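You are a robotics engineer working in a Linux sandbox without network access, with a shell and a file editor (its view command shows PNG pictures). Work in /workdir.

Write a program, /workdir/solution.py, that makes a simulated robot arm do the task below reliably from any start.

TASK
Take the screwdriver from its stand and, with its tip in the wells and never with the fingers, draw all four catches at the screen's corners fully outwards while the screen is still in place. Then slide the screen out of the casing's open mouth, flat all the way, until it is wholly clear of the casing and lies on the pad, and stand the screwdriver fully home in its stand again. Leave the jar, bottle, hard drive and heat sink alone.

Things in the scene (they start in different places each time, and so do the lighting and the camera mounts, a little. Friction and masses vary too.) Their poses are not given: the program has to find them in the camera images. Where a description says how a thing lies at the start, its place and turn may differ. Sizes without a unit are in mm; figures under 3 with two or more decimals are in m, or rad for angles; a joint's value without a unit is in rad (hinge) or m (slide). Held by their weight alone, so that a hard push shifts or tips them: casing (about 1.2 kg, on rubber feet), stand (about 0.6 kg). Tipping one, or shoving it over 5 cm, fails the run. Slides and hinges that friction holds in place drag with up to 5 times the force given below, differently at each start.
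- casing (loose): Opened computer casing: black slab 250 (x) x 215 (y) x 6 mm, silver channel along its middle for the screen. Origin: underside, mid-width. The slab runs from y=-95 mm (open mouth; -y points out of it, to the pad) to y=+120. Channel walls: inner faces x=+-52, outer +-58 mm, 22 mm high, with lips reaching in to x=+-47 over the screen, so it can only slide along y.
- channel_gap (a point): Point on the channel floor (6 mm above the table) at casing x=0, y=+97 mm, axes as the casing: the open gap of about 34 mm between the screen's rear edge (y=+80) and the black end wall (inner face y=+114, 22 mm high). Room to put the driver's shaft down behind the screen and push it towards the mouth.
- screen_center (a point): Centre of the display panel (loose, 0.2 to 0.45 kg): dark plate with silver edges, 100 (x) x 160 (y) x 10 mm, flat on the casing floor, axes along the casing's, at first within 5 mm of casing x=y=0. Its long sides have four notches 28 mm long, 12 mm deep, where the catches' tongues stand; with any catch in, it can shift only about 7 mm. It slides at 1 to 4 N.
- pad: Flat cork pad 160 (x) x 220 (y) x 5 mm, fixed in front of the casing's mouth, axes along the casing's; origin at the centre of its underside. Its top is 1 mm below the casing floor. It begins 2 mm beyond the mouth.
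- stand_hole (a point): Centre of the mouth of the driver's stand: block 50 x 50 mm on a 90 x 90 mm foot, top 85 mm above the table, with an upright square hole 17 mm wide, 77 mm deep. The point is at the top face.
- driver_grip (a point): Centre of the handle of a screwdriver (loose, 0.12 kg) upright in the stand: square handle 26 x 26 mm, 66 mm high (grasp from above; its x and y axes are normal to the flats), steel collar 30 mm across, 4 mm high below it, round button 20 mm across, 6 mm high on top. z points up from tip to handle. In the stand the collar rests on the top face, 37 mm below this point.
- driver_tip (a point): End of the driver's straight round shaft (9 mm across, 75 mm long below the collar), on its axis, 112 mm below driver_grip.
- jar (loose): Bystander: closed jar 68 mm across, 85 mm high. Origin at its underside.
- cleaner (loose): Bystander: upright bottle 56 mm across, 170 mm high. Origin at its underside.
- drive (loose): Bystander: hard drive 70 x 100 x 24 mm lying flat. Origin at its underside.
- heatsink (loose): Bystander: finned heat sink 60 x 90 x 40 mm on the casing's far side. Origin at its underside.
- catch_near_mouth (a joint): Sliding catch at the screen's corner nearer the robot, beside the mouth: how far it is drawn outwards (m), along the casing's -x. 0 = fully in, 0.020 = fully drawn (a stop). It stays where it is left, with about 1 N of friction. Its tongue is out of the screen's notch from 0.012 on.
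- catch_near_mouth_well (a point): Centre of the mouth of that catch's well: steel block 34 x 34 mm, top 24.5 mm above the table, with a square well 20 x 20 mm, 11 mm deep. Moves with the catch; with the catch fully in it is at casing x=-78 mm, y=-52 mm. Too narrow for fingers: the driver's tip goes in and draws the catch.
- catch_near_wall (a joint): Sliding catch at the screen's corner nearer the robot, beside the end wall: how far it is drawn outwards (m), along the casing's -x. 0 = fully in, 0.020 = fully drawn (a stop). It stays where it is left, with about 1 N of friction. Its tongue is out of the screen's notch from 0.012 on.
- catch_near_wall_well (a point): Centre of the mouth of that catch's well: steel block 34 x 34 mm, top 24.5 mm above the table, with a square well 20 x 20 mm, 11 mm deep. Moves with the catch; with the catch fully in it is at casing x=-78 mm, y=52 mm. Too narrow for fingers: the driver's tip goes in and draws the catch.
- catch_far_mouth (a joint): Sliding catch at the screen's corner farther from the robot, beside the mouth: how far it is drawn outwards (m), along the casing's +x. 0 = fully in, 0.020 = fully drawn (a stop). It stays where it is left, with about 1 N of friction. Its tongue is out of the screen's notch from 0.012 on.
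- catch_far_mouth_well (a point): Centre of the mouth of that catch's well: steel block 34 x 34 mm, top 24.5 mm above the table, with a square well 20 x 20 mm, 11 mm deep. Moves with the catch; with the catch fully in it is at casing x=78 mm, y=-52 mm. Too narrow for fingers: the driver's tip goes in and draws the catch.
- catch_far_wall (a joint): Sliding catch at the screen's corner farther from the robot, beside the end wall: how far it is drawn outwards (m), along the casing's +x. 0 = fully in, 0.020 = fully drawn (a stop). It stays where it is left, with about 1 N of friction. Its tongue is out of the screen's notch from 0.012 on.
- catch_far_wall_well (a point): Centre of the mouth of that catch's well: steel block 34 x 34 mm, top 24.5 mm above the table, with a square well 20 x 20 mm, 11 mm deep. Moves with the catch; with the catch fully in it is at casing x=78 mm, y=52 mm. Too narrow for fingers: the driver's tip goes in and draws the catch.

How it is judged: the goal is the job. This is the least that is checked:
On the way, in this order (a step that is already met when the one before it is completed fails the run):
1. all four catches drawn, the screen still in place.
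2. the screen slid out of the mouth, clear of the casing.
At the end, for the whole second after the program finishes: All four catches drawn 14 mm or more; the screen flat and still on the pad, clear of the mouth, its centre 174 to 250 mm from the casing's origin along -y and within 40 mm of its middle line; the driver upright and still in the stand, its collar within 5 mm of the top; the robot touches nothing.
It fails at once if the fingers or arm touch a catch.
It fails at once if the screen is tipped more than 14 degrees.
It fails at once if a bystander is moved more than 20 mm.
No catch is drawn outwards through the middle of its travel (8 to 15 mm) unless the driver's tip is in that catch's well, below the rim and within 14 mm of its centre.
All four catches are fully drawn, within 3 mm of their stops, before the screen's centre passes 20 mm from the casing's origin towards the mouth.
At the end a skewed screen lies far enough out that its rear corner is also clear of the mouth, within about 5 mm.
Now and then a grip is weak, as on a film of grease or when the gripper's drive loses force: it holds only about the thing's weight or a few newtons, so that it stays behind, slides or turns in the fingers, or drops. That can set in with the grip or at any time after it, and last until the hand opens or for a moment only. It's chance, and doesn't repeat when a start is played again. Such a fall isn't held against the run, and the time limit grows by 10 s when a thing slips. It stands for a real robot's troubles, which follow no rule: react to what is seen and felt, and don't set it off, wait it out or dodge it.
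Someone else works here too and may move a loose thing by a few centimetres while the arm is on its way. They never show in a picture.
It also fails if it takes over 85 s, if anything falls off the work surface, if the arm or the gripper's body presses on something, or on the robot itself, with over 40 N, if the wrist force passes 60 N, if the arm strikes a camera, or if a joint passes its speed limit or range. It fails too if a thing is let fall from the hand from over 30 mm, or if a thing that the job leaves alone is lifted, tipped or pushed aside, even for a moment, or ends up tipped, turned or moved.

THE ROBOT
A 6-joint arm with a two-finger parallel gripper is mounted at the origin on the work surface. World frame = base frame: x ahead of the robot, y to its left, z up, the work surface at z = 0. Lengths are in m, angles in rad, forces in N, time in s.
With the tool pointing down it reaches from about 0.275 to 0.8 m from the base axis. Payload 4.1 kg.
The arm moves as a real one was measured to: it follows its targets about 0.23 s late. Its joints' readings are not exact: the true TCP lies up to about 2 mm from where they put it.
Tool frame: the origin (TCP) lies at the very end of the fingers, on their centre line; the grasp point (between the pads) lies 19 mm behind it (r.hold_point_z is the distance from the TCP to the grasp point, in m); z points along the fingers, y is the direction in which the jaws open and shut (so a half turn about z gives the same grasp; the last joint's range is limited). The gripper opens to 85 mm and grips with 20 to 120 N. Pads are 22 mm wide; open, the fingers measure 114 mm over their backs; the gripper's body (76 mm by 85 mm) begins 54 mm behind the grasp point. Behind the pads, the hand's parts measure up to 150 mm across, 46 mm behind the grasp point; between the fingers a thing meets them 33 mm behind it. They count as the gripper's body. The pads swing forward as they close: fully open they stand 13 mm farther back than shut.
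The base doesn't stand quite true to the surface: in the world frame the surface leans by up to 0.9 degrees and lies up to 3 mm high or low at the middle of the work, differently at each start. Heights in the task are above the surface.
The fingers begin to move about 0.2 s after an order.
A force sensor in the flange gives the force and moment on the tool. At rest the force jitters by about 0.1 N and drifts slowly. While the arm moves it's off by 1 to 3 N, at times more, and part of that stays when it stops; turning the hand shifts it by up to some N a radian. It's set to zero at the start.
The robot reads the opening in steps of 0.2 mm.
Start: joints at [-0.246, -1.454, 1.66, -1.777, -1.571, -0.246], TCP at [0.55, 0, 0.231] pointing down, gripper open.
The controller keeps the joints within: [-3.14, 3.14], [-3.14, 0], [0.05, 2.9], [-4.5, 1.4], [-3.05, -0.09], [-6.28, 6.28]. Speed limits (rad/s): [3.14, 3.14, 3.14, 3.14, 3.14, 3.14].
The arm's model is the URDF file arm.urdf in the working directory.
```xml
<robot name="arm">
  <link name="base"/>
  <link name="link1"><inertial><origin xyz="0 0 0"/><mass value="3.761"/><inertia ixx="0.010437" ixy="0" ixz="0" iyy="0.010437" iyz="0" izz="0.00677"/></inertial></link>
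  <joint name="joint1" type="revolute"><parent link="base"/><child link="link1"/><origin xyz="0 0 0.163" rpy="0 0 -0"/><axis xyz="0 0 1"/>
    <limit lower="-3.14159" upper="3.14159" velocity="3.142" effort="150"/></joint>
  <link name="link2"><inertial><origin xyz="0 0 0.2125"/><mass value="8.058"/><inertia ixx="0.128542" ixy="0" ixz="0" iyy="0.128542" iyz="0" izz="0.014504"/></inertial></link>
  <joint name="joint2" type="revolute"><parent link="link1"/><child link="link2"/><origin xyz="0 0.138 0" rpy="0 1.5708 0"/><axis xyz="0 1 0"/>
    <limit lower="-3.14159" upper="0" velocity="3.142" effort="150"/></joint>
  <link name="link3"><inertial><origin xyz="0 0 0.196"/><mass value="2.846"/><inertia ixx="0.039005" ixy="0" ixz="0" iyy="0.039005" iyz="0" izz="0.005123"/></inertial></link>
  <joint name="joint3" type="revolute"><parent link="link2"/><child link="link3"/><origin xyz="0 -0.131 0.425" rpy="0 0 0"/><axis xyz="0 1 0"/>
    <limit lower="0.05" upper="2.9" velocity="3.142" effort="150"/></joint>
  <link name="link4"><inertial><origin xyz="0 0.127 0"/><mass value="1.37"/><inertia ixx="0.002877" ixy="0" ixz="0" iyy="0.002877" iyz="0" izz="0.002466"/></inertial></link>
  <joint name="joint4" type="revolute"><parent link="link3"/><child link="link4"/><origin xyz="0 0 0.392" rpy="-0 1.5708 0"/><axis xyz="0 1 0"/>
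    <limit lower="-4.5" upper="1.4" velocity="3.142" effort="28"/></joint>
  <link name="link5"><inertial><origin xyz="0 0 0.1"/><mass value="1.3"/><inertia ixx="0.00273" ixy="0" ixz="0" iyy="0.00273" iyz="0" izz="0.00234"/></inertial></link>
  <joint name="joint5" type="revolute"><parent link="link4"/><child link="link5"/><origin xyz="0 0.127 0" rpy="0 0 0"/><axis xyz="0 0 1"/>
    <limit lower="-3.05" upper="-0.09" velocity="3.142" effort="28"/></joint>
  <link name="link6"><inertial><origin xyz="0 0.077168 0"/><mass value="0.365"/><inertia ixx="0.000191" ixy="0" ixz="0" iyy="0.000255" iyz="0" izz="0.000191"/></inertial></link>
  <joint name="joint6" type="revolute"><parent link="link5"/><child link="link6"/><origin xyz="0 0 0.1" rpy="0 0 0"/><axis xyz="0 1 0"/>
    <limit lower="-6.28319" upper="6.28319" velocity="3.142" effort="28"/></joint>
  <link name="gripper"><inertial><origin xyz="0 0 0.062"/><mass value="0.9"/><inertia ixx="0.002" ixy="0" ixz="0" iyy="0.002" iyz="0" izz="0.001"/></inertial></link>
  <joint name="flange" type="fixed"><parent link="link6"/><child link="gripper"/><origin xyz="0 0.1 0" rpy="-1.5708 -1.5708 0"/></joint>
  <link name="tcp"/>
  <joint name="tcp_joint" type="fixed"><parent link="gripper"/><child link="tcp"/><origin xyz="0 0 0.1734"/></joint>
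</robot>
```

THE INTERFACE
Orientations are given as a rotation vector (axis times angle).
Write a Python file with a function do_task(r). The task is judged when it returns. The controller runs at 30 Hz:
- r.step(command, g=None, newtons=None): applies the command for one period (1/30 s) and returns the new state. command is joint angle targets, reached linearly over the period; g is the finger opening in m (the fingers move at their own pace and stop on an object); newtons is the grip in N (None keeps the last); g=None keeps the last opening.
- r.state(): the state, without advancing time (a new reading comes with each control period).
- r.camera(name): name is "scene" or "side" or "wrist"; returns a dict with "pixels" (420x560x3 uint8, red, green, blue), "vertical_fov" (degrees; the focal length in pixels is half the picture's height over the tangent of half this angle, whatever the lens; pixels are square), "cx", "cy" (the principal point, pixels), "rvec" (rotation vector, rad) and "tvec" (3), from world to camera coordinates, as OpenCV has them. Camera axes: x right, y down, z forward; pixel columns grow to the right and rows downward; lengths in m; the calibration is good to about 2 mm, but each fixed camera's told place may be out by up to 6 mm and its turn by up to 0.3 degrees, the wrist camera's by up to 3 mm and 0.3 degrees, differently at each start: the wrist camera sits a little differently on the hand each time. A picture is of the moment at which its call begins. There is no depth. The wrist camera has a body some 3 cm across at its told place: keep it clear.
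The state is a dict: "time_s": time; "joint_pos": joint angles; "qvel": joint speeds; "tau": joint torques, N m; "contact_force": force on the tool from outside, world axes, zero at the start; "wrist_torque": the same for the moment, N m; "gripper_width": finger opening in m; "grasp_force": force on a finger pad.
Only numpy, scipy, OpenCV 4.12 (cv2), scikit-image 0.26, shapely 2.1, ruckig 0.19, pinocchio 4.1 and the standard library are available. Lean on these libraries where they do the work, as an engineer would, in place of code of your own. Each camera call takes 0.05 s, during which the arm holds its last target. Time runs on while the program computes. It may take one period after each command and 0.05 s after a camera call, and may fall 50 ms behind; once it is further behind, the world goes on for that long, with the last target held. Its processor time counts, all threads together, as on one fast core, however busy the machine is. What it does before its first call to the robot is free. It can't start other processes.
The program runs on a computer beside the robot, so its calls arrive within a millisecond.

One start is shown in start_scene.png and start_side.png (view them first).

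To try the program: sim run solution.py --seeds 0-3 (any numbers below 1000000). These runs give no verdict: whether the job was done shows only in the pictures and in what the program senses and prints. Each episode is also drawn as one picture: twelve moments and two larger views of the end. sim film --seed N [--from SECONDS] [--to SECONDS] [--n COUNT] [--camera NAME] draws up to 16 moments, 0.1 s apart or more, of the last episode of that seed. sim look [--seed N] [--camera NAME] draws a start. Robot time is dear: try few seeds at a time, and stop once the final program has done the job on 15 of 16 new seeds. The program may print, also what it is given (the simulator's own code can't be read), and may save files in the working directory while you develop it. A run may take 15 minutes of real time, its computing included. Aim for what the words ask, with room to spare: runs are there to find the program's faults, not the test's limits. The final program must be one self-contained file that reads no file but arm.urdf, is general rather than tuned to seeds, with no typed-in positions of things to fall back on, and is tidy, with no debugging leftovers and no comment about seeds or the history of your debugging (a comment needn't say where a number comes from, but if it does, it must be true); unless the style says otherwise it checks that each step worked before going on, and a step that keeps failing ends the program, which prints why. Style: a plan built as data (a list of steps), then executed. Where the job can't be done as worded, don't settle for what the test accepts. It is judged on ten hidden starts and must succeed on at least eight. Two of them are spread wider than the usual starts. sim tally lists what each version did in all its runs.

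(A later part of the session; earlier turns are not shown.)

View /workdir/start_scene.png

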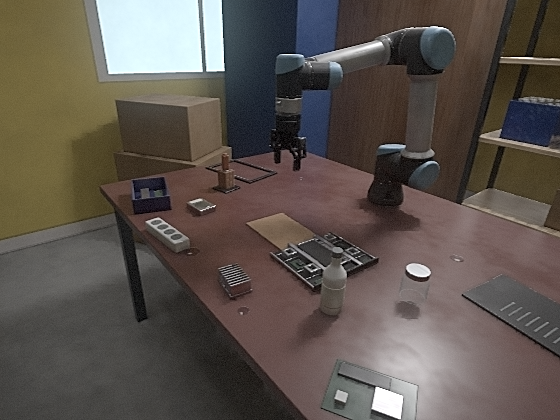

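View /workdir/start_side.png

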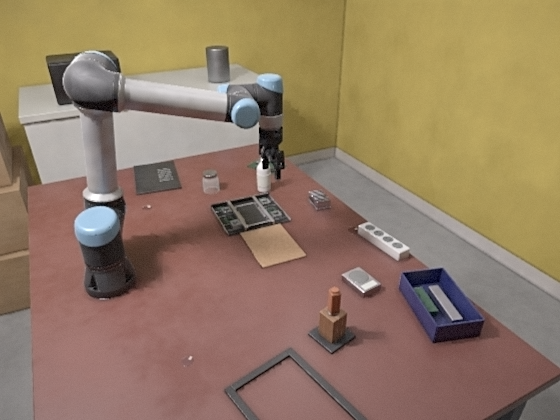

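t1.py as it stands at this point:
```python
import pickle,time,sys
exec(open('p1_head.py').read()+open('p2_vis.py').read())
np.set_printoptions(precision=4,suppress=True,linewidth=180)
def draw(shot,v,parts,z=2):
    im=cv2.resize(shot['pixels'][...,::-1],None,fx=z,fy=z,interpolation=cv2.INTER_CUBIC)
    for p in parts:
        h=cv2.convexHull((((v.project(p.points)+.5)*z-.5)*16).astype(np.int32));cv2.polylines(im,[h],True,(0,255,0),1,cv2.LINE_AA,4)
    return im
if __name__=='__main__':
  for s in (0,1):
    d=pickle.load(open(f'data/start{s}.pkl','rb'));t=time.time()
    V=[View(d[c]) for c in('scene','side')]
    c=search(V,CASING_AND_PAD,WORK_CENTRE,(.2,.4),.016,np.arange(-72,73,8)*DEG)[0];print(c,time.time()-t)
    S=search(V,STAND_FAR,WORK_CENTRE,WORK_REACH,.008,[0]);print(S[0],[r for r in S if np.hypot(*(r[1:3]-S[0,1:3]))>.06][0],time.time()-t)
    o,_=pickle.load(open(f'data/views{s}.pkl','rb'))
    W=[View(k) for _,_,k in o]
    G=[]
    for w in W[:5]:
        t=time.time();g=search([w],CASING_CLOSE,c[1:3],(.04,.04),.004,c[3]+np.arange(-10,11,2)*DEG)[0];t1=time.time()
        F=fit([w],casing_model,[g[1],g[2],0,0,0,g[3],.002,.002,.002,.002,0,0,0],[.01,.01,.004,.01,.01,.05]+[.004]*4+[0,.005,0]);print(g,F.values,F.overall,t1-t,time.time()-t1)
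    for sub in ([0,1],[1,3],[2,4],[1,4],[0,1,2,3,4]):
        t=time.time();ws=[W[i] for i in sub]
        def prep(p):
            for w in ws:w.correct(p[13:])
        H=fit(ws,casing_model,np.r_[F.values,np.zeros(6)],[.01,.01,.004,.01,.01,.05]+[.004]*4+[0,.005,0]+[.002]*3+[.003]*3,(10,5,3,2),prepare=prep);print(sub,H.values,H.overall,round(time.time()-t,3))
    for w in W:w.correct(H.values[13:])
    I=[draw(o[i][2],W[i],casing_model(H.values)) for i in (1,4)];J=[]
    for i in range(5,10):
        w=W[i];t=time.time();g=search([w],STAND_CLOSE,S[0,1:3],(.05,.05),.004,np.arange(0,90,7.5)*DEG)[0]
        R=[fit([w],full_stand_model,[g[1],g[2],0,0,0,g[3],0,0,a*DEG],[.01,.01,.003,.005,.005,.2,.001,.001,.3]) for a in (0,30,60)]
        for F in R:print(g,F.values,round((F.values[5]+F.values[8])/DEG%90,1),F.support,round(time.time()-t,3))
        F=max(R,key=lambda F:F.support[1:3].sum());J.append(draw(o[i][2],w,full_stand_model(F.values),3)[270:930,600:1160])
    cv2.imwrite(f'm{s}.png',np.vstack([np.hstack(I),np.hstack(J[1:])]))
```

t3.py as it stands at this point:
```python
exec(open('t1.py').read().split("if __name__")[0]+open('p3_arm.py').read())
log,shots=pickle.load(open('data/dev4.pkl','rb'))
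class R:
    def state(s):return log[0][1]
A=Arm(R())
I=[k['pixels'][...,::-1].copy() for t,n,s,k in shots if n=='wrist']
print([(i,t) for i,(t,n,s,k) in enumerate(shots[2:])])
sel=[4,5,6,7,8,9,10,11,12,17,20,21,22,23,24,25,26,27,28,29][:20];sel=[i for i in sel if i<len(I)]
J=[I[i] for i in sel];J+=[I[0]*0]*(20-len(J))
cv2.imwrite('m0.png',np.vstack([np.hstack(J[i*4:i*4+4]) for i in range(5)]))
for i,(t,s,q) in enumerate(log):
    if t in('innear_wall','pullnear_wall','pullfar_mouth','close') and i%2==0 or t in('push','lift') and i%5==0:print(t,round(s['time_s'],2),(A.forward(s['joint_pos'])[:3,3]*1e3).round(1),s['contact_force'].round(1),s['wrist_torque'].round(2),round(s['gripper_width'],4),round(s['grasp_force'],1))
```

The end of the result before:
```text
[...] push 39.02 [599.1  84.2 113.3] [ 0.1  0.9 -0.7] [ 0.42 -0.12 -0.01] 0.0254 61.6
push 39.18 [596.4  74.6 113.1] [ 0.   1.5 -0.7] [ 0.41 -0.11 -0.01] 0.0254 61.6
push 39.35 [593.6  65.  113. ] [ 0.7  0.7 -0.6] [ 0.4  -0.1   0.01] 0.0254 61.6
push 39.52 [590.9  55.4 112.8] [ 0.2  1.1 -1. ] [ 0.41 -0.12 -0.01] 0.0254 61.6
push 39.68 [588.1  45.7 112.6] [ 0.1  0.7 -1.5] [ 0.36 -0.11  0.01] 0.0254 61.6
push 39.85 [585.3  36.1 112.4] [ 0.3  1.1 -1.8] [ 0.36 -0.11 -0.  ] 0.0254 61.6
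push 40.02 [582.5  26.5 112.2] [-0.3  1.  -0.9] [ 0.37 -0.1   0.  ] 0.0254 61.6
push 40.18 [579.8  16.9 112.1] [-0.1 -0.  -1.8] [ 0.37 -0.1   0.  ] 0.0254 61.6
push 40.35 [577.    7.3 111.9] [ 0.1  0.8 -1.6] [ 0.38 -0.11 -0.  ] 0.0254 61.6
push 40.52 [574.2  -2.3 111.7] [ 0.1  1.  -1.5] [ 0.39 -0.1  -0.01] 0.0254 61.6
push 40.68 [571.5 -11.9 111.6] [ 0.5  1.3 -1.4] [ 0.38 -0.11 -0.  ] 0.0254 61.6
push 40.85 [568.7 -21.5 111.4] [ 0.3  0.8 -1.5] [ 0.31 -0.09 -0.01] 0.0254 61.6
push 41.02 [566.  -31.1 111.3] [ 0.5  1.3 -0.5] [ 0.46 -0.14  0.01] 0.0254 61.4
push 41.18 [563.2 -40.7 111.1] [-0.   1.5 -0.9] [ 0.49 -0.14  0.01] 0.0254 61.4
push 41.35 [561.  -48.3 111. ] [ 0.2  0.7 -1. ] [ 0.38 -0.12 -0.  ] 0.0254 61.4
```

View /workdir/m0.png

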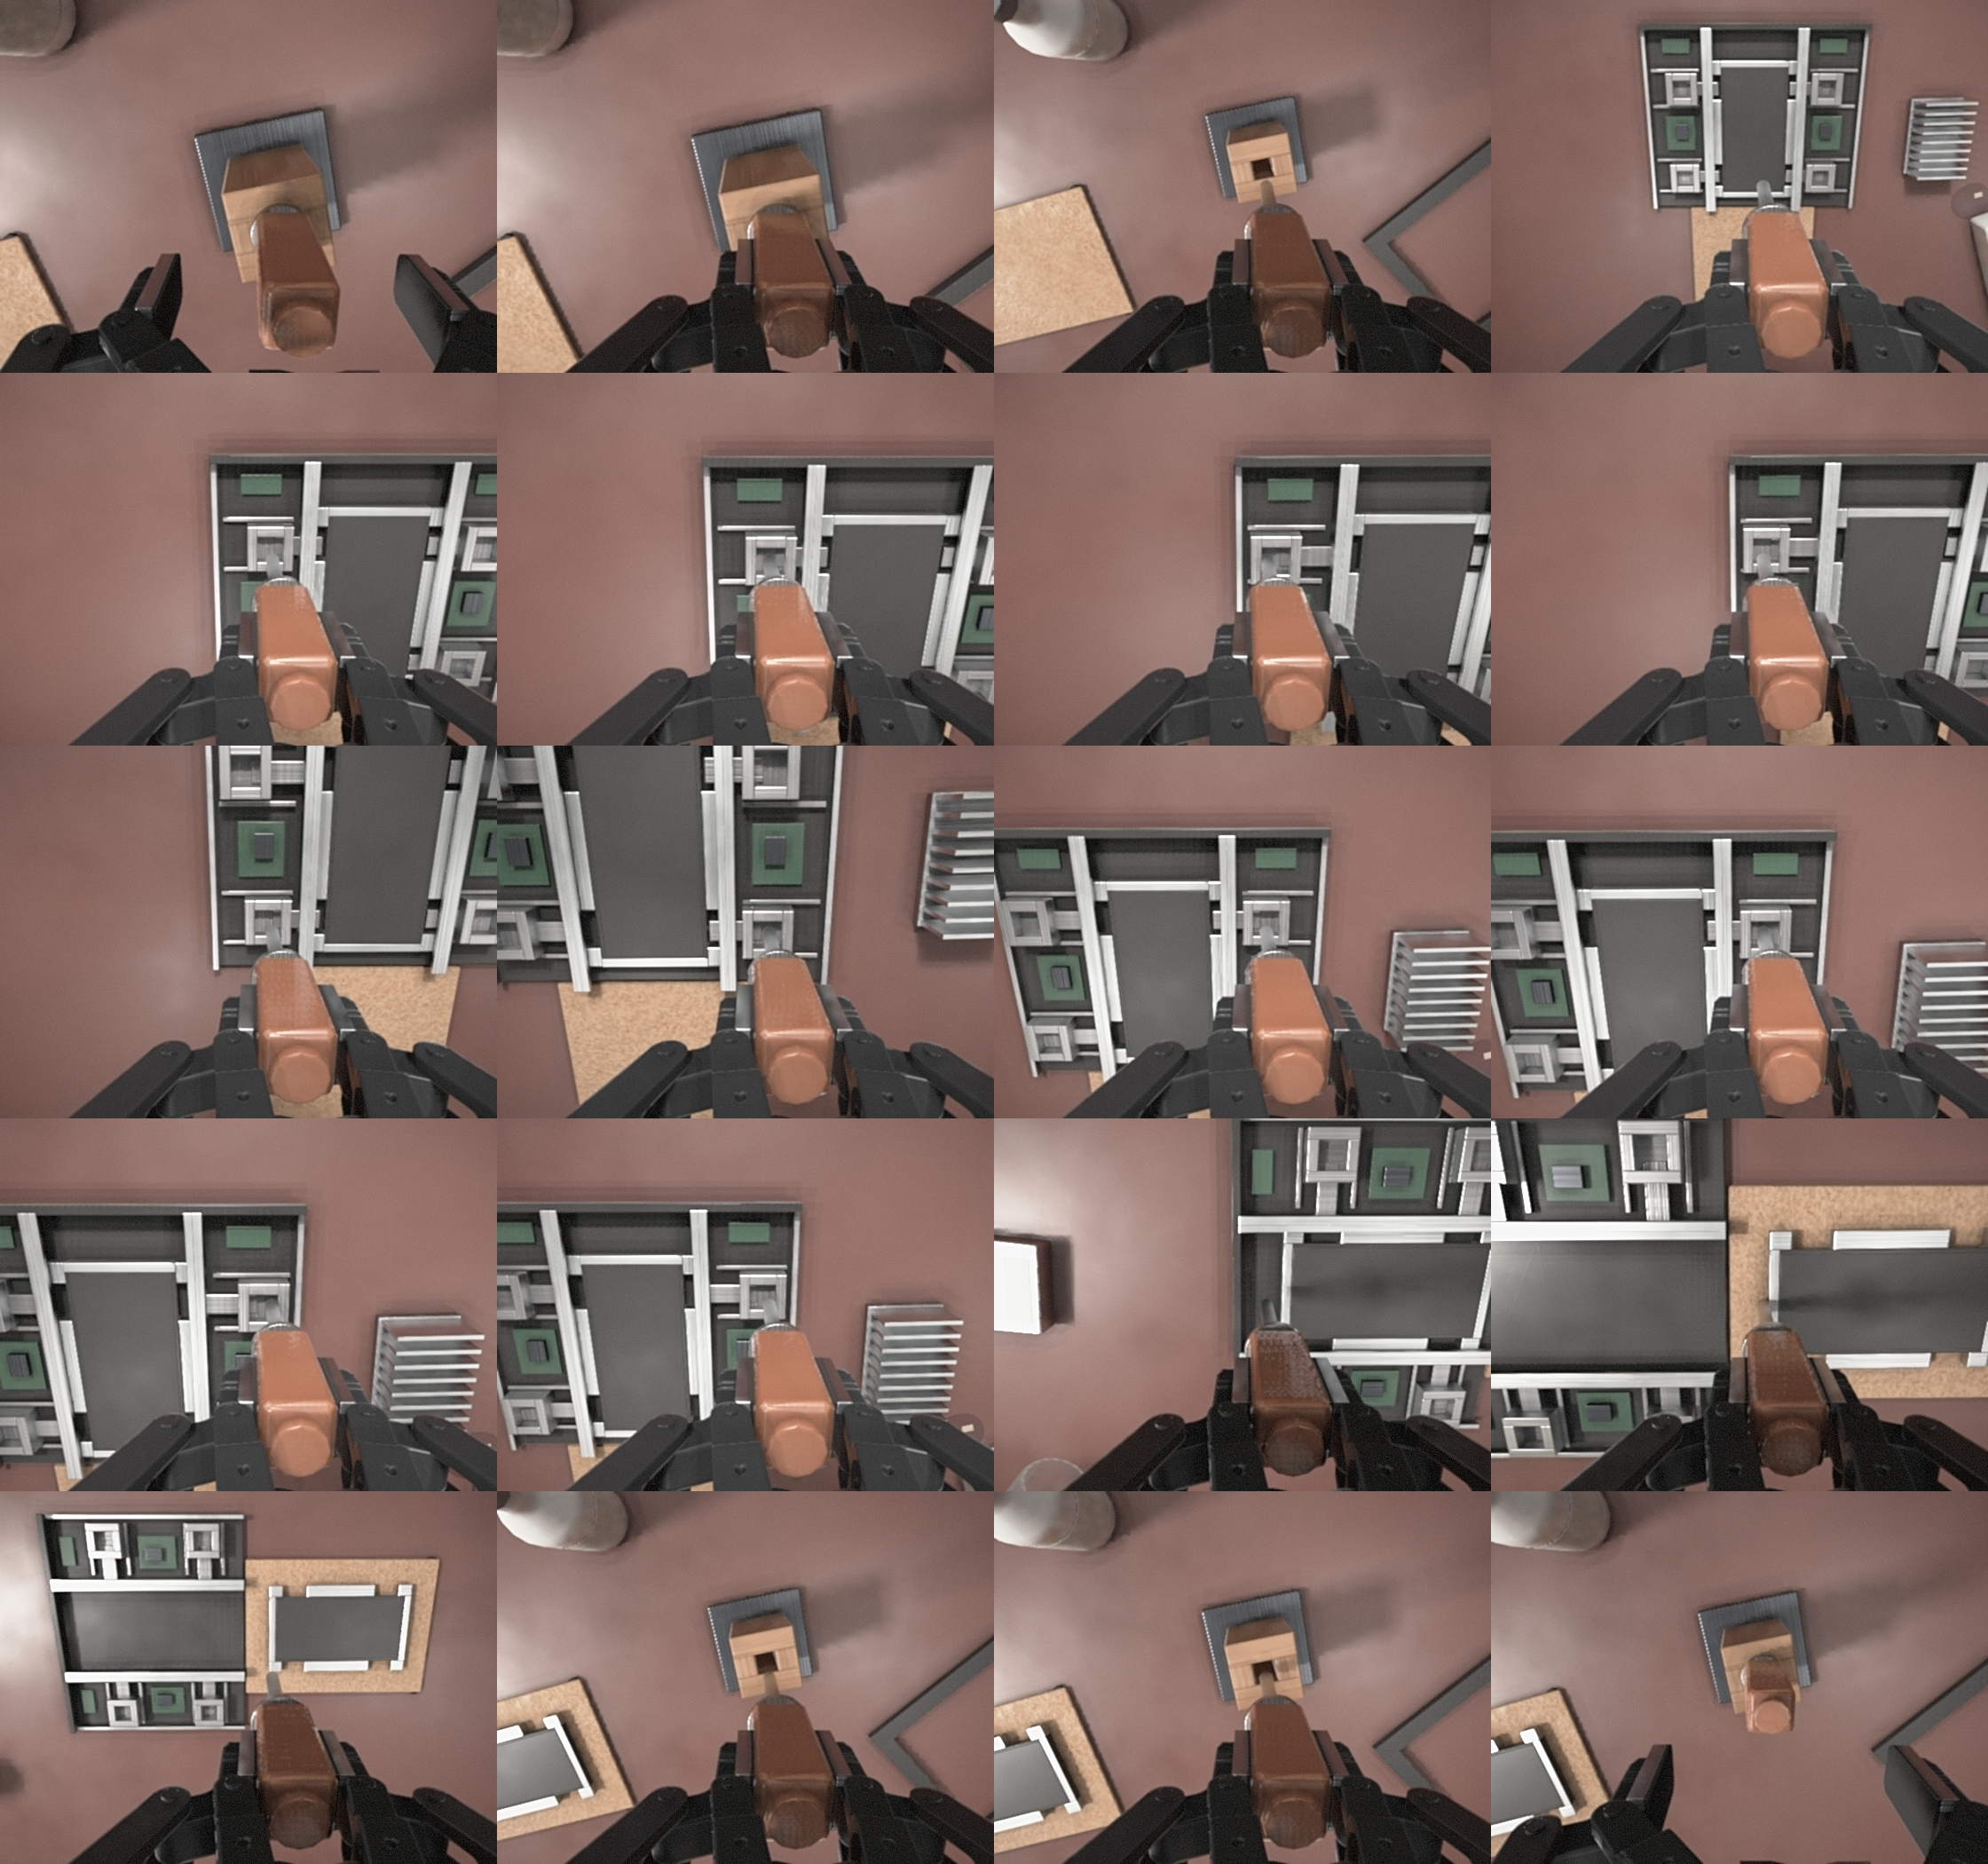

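```bash
cd /workdir; cat > t4.py <<'E'
exec(open('t1.py').read().split("if __name__")[0]+open('p3_arm.py').read())
log,shots=pickle.load(open('data/dev4.pkl','rb'))
class R:
    def state(s):return log[0][1]
A=Arm(R());mount=np.array([-0.0003,0.002,0.001,-0.0015,0.001,0.0005])
def held(p):return frame((p[0],p[1],p[2]-.0187),(p[3],p[4],0))@frame(rotvec=(np.pi,0,0))@frame((0,0,-.122))
FRONT=box([13],(-11,11),(81,143))
J=[]
for i,(t,n,s,k) in enumerate(shots[2:]):
    if not 5<=i<=28:continue
    v=View(k);v.correct(mount);tool=A.forward(s['joint_pos'])
    def model(p):
        T=tool@held(p);h=apply(T,HANDLE)
        return [Part(apply(T,BUTTON),LIGHT,0),Part(h,RED,1),Part(h,LIGHT,0,True),Part(apply(T,COLLAR),LIGHT,0,True),Part(apply(T,SHAFT),LIGHT,0)]
    t0=time.time();F=fit([v],model,np.zeros(5),[.003,.002,.003,.005,.03],(8,4,2))
    print(i,t,F.values*1e3,apply(held(F.values),(0,0,0))*1e3,F.support.round(2),round(time.time()-t0,3))
    if i in(6,7,8,24,25,27):J.append(draw(k,v,model(F.values),3)[540:,680:1260])
cv2.imwrite('m0.png',np.vstack([np.hstack(J[:3]),np.hstack(J[3:])]))
E
python t4.py
```

View /workdir/m0.png

```text
5 close [-3.1671  0.8508  4.7105  5.134  12.1874] [ -1.6803   0.2244 107.9998] [0.66 0.51 0.52 0.09 0.05] 0.022
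6 lift [-3.6829  1.111   5.498   2.4844 20.2261] [ -1.2154   0.808  108.7727] [0.75 0.53 0.62 0.37 0.78] 0.017
7 carry [-3.824   1.2477  5.7101  5.327  23.7125] [ -0.9314   0.5979 108.9741] [0.76 0.53 0.62 0.5  0.85] 0.016
8 hover [-4.0383  1.2571  5.7909  6.2219 27.1362] [ -0.7282   0.4981 109.0436] [0.58 0.54 0.62 0.76 0.34] 0.014
9 innear_wall [-4.0264  1.2571  5.5697  4.1887 24.1735] [ -1.0775   0.7461 108.833 ] [0.51 0.61 0.63 0.87 0.52] 0.015
10 pullnear_wall [-4.0583  1.2767  5.8954  3.6446 26.1972] [ -0.8626   0.8321 109.1528] [0.63 0.62 0.6  0.43 0.56] 0.015
11 out [-3.8989  1.1842  5.5999  7.6675 25.842 ] [ -0.7465   0.2488 108.8556] [0.67 0.61 0.56 0.7  0.52] 0.014
12 hover [-3.8469  1.175   5.4351  6.5297 25.2867] [ -0.7622   0.3785 108.6935] [0.68 0.6  0.59 0.59 0.6 ] 0.014
13 innear_mouth [-4.0386  1.2496  5.5905  4.8523 23.3958] [ -1.1846   0.6577 108.8557] [0.62 0.7  0.62 0.5  0.67] 0.014
14 pullnear_mouth [-3.9099  1.2412  5.6115  4.4028 24.5205] [ -0.9187   0.7042 108.8737] [0.72 0.61 0.61 0.68 0.58] 0.014
15 out [-3.9205  1.209   5.6558  6.9905 26.5382] [ -0.6833   0.3562 108.9099] [0.71 0.59 0.57 0.89 0.56] 0.013
16 hover [-4.1398  1.305   6.0667  4.504  27.8812] [ -0.7388   0.7556 109.3181] [0.77 0.73 0.65 0.46 0.3 ] 0.017
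17 infar_mouth [-4.2345  1.326   6.1421  4.4585 26.6245] [ -0.9867   0.7822 109.3976] [0.76 0.74 0.69 0.57 0.44] 0.014
18 pullfar_mouth [-3.9906  1.2901  5.8347  2.3588 25.9975] [ -0.8193   1.0023 109.0931] [0.59 0.57 0.64 0.44 0.3 ] 0.016
19 out [-4.1429  1.367   6.1203  3.1586 28.629 ] [ -0.6507   0.9817 109.3697] [0.75 0.57 0.67 0.72 0.24] 0.019
20 hover [-3.8876  1.1912  5.7025  5.6753 25.1403] [ -0.8208   0.4989 108.962 ] [0.7  0.63 0.6  0.27 0.55] 0.015
21 infar_wall [-4.0182  1.282   5.7801  3.1887 24.8805] [ -0.9831   0.893  109.0417] [0.64 0.73 0.66 0.63 0.53] 0.02
22 pullfar_wall [-3.907   1.2567  5.6809  2.3507 25.4562] [ -0.8017   0.97   108.941 ] [0.63 0.61 0.57 0.5  0.27] 0.015
23 out [-3.7524  1.225   5.4659  0.1242 25.0641] [ -0.6949   1.2098 108.7276] [0.7  0.59 0.62 0.78 0.09] 0.017
24 gap [-3.2449  1.1079  4.7621  0.1606 16.238 ] [ -1.264    1.0883 108.046 ] [0.7  0.55 0.58 0.55 0.94] 0.016
25 push [-3.7467  1.1039  5.4707  2.7336 21.4265] [ -1.1329   0.7705 108.7422] [0.74 0.63 0.55 0.5  0.65] 0.015
26 up [-3.6538  1.1589  5.2791  3.0139 18.3599] [ -1.414    0.7912 108.5579] [0.71 0.48 0.63 0.7  0.97] 0.015
27 back [-3.6355  1.077   5.4101  2.273  18.6013] [ -1.3663   0.7997 108.6887] [0.76 0.51 0.61 0.36 0.86] 0.016
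28 back [-3.6576  1.0697  5.4287  2.7921 18.3907] [ -1.4141   0.729  108.7076] [0.7  0.49 0.61 0.45 0.81] 0.015
```

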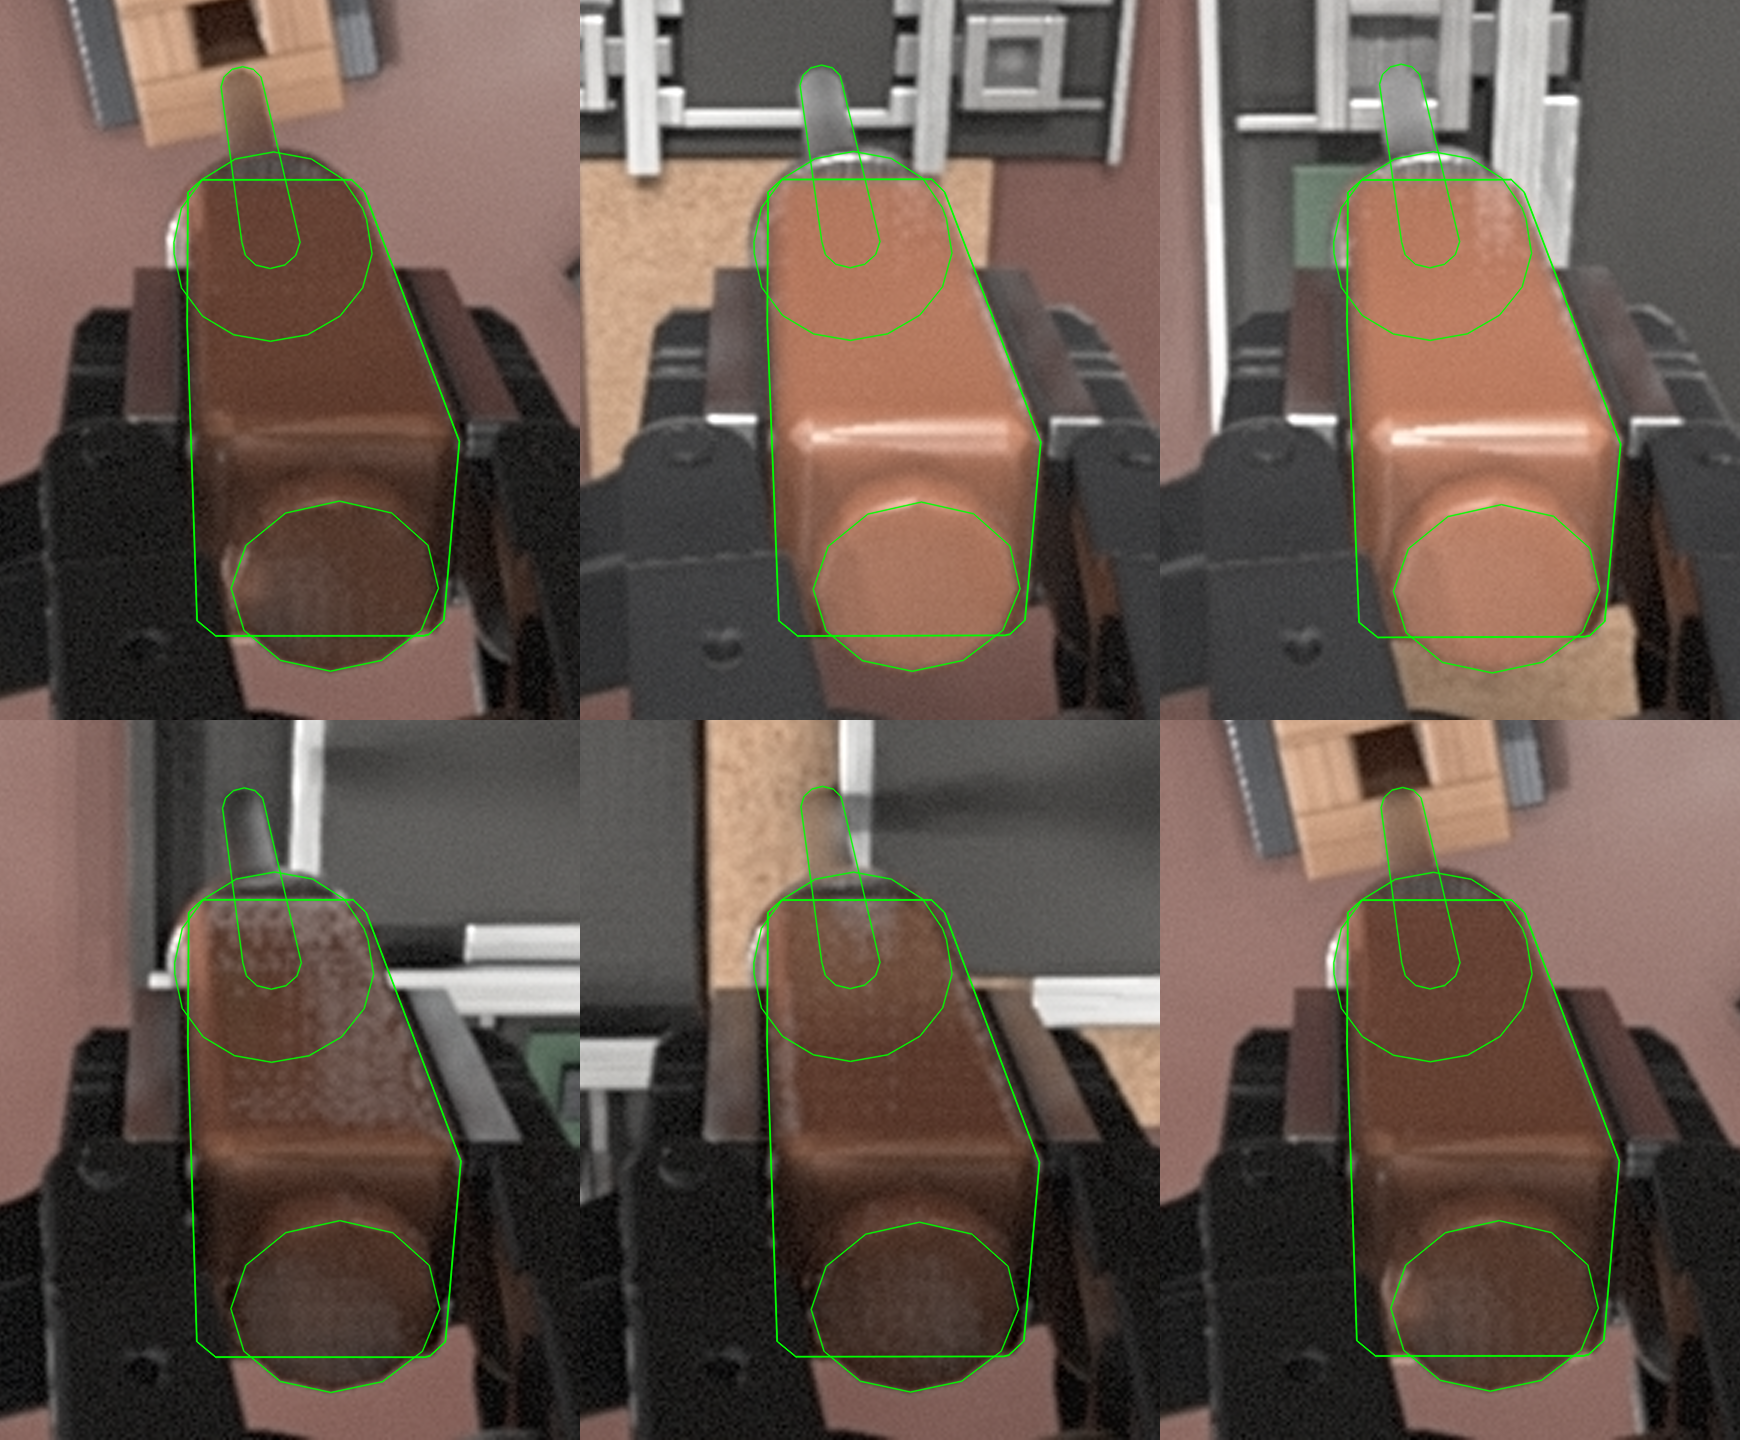

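```bash
cd /workdir; cat > t4.py <<'E'
exec(open('t1.py').read().split("if __name__")[0]+open('p3_arm.py').read())
log,shots=pickle.load(open('data/dev4.pkl','rb'))
class R:
    def state(s):return log[0][1]
A=Arm(R());mount=np.array([-0.0003,0.002,0.001,-0.0015,0.001,0.0005])
def held(p):return frame((p[0],p[1],p[2]-.0187),(p[3],p[4],0))@frame(rotvec=(np.pi,0,0))@frame((0,0,-.122))
def rounded(r):
    D=np.array([(1,0,0),(0,1,0),(0,0,1),(1,1,0),(1,0,1),(0,1,1)],float);D/=np.linalg.norm(D,axis=1,keepdims=True)
    return np.vstack([(np.array([13-r,13-r,33-r])+r*D)*s for s in box((-1,1),(-1,1),(-1,1))*1e3])*MM+[0,0,.112]
BUTTON=cylinder(10,(145,151),16);TOP=cylinder(10,[151],16)
for r in (2,3,4,5):
  H=rounded(r);out=[];J=[]
  for i,(t,n,s,k) in enumerate(shots[2:]):
    if not 5<=i<=28:continue
    v=View(k);v.correct(mount);tool=A.forward(s['joint_pos'])
    for sg in (-1,1):
        v.hide(apply(tool,box((-11,11),(sg*12,sg*20),(-38,0))));v.hide(apply(tool,box((-19,19),(sg*13,sg*60),(-75,-36))))
    def model(p):
        T=tool@held(p);h=apply(T,H)
        return [Part(apply(T,TOP),LIGHT,0,True),Part(h,RED,1),Part(h,LIGHT,0,True),Part(apply(T,COLLAR),LIGHT,0,True),Part(apply(T,SHAFT),LIGHT,0)]
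    F=fit([v],model,np.zeros(5),[.003,.002,.003,.005,.03],(8,4,2))
    out.append(np.r_[F.values*1e3,apply(held(F.values),(0,0,0))*1e3,F.support])
    if i in(6,7,8,24,25,27):J.append(draw(k,v,model(F.values),3)[540:,680:1260])
  print(r,np.mean(out,0).round(2),'\n ',np.std(out,0).round(2))
  if r==4:cv2.imwrite('m0.png',np.vstack([np.hstack(J[:3]),np.hstack(J[3:])]))
  for s,g in ((0,[.515,-.4574,-.004,.013,.003,1.08,0,0,.93]),(1,[.498,.3335,-.002,.006,.016,.047,0,0,.3])):
    o,_=pickle.load(open(f'data/views{s}.pkl','rb'));HANDLE=H;ws=[View(k) for _,_,k in o[6:]]
    for w in ws:w.correct(np.array([[.0016,.0018,.0005,-.0007,-.006,-.0022],[-.002,.0016,.0005,-.0002,-.0024,-.0005]][s]))
    B=BUTTON;BUTTON=TOP;F=fit(ws,full_stand_model,g,[.01,.01,.003,.005,.005,.2,.001,.001,.3]);BUTTON=B;print('   ',F.values,F.support)
E
python t4.py
```

View /workdir/m0.png

```text
2 [ -3.29   0.82   5.02   4.08  15.67  -1.38   0.32 108.3    0.59   0.64   0.57   0.59   0.61] 
  [0.57 0.2  0.75 2.1  7.78 0.46 0.23 0.73 0.1  0.13 0.1  0.24 0.21]
    [ 0.5152 -0.4573 -0.0035  0.0074 -0.0041  1.0811 -0.0002 -0.0005  0.8893] [0.587  0.5402 0.2634 0.8056 0.8238 1.    ]
    [ 0.4986  0.3335 -0.0024  0.0013  0.0172  0.0463 -0.0004 -0.0006  0.2778] [0.4341 0.4461 0.1997 0.6549 0.7985 0.9458]
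3 [ -2.43   0.79   4.     3.96  14.69  -0.64   0.31 107.28   0.63   0.73   0.53   0.61   0.61] 
  [ 0.75  0.18  1.01  1.94 10.36  0.56  0.23  0.99  0.09  0.12  0.11  0.2   0.21]
    [ 0.5152 -0.4573 -0.0034  0.0076 -0.0032  1.0812 -0.0003 -0.0003  0.9005] [0.5644 0.5953 0.3202 0.8059 0.8269 1.    ]
    [ 0.4986  0.3335 -0.0023  0.0014  0.0173  0.0463 -0.0003 -0.0003  0.3147] [0.4231 0.5046 0.2918 0.6492 0.8061 0.96  ]
4 [ -1.61   0.79   3.12   4.59  15.13   0.24   0.23 106.4    0.62   0.76   0.56   0.56   0.54] 
  [0.71 0.15 0.99 2.05 9.01 0.41 0.23 0.97 0.09 0.13 0.1  0.15 0.19]
    [ 0.5152 -0.4572 -0.0029  0.0081 -0.0027  1.0807 -0.0002 -0.0002  0.9092] [0.5518 0.6596 0.3854 0.7957 0.8287 1.    ]
    [ 0.4987  0.3335 -0.0017  0.0012  0.0171  0.0464 -0.0002 -0.0002  0.3441] [0.4789 0.5665 0.3865 0.6503 0.8031 0.9668]
5 [ -0.88   0.74   2.31   4.63  15.76   1.05   0.18 105.58   0.64   0.75   0.47   0.65   0.45] 
  [0.74 0.19 1.09 2.2  9.33 0.47 0.3  1.06 0.11 0.13 0.12 0.14 0.2 ]
    [ 0.5153 -0.4573 -0.0025  0.0076 -0.0033  1.0803 -0.0003 -0.0003  0.9135] [0.5108 0.5915 0.3857 0.7716 0.8368 1.    ]
    [ 0.4987  0.3335 -0.0012  0.0015  0.0169  0.0458 -0.0002 -0.0001  0.3615] [0.4741 0.5262 0.3888 0.6448 0.8036 0.9702]
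```

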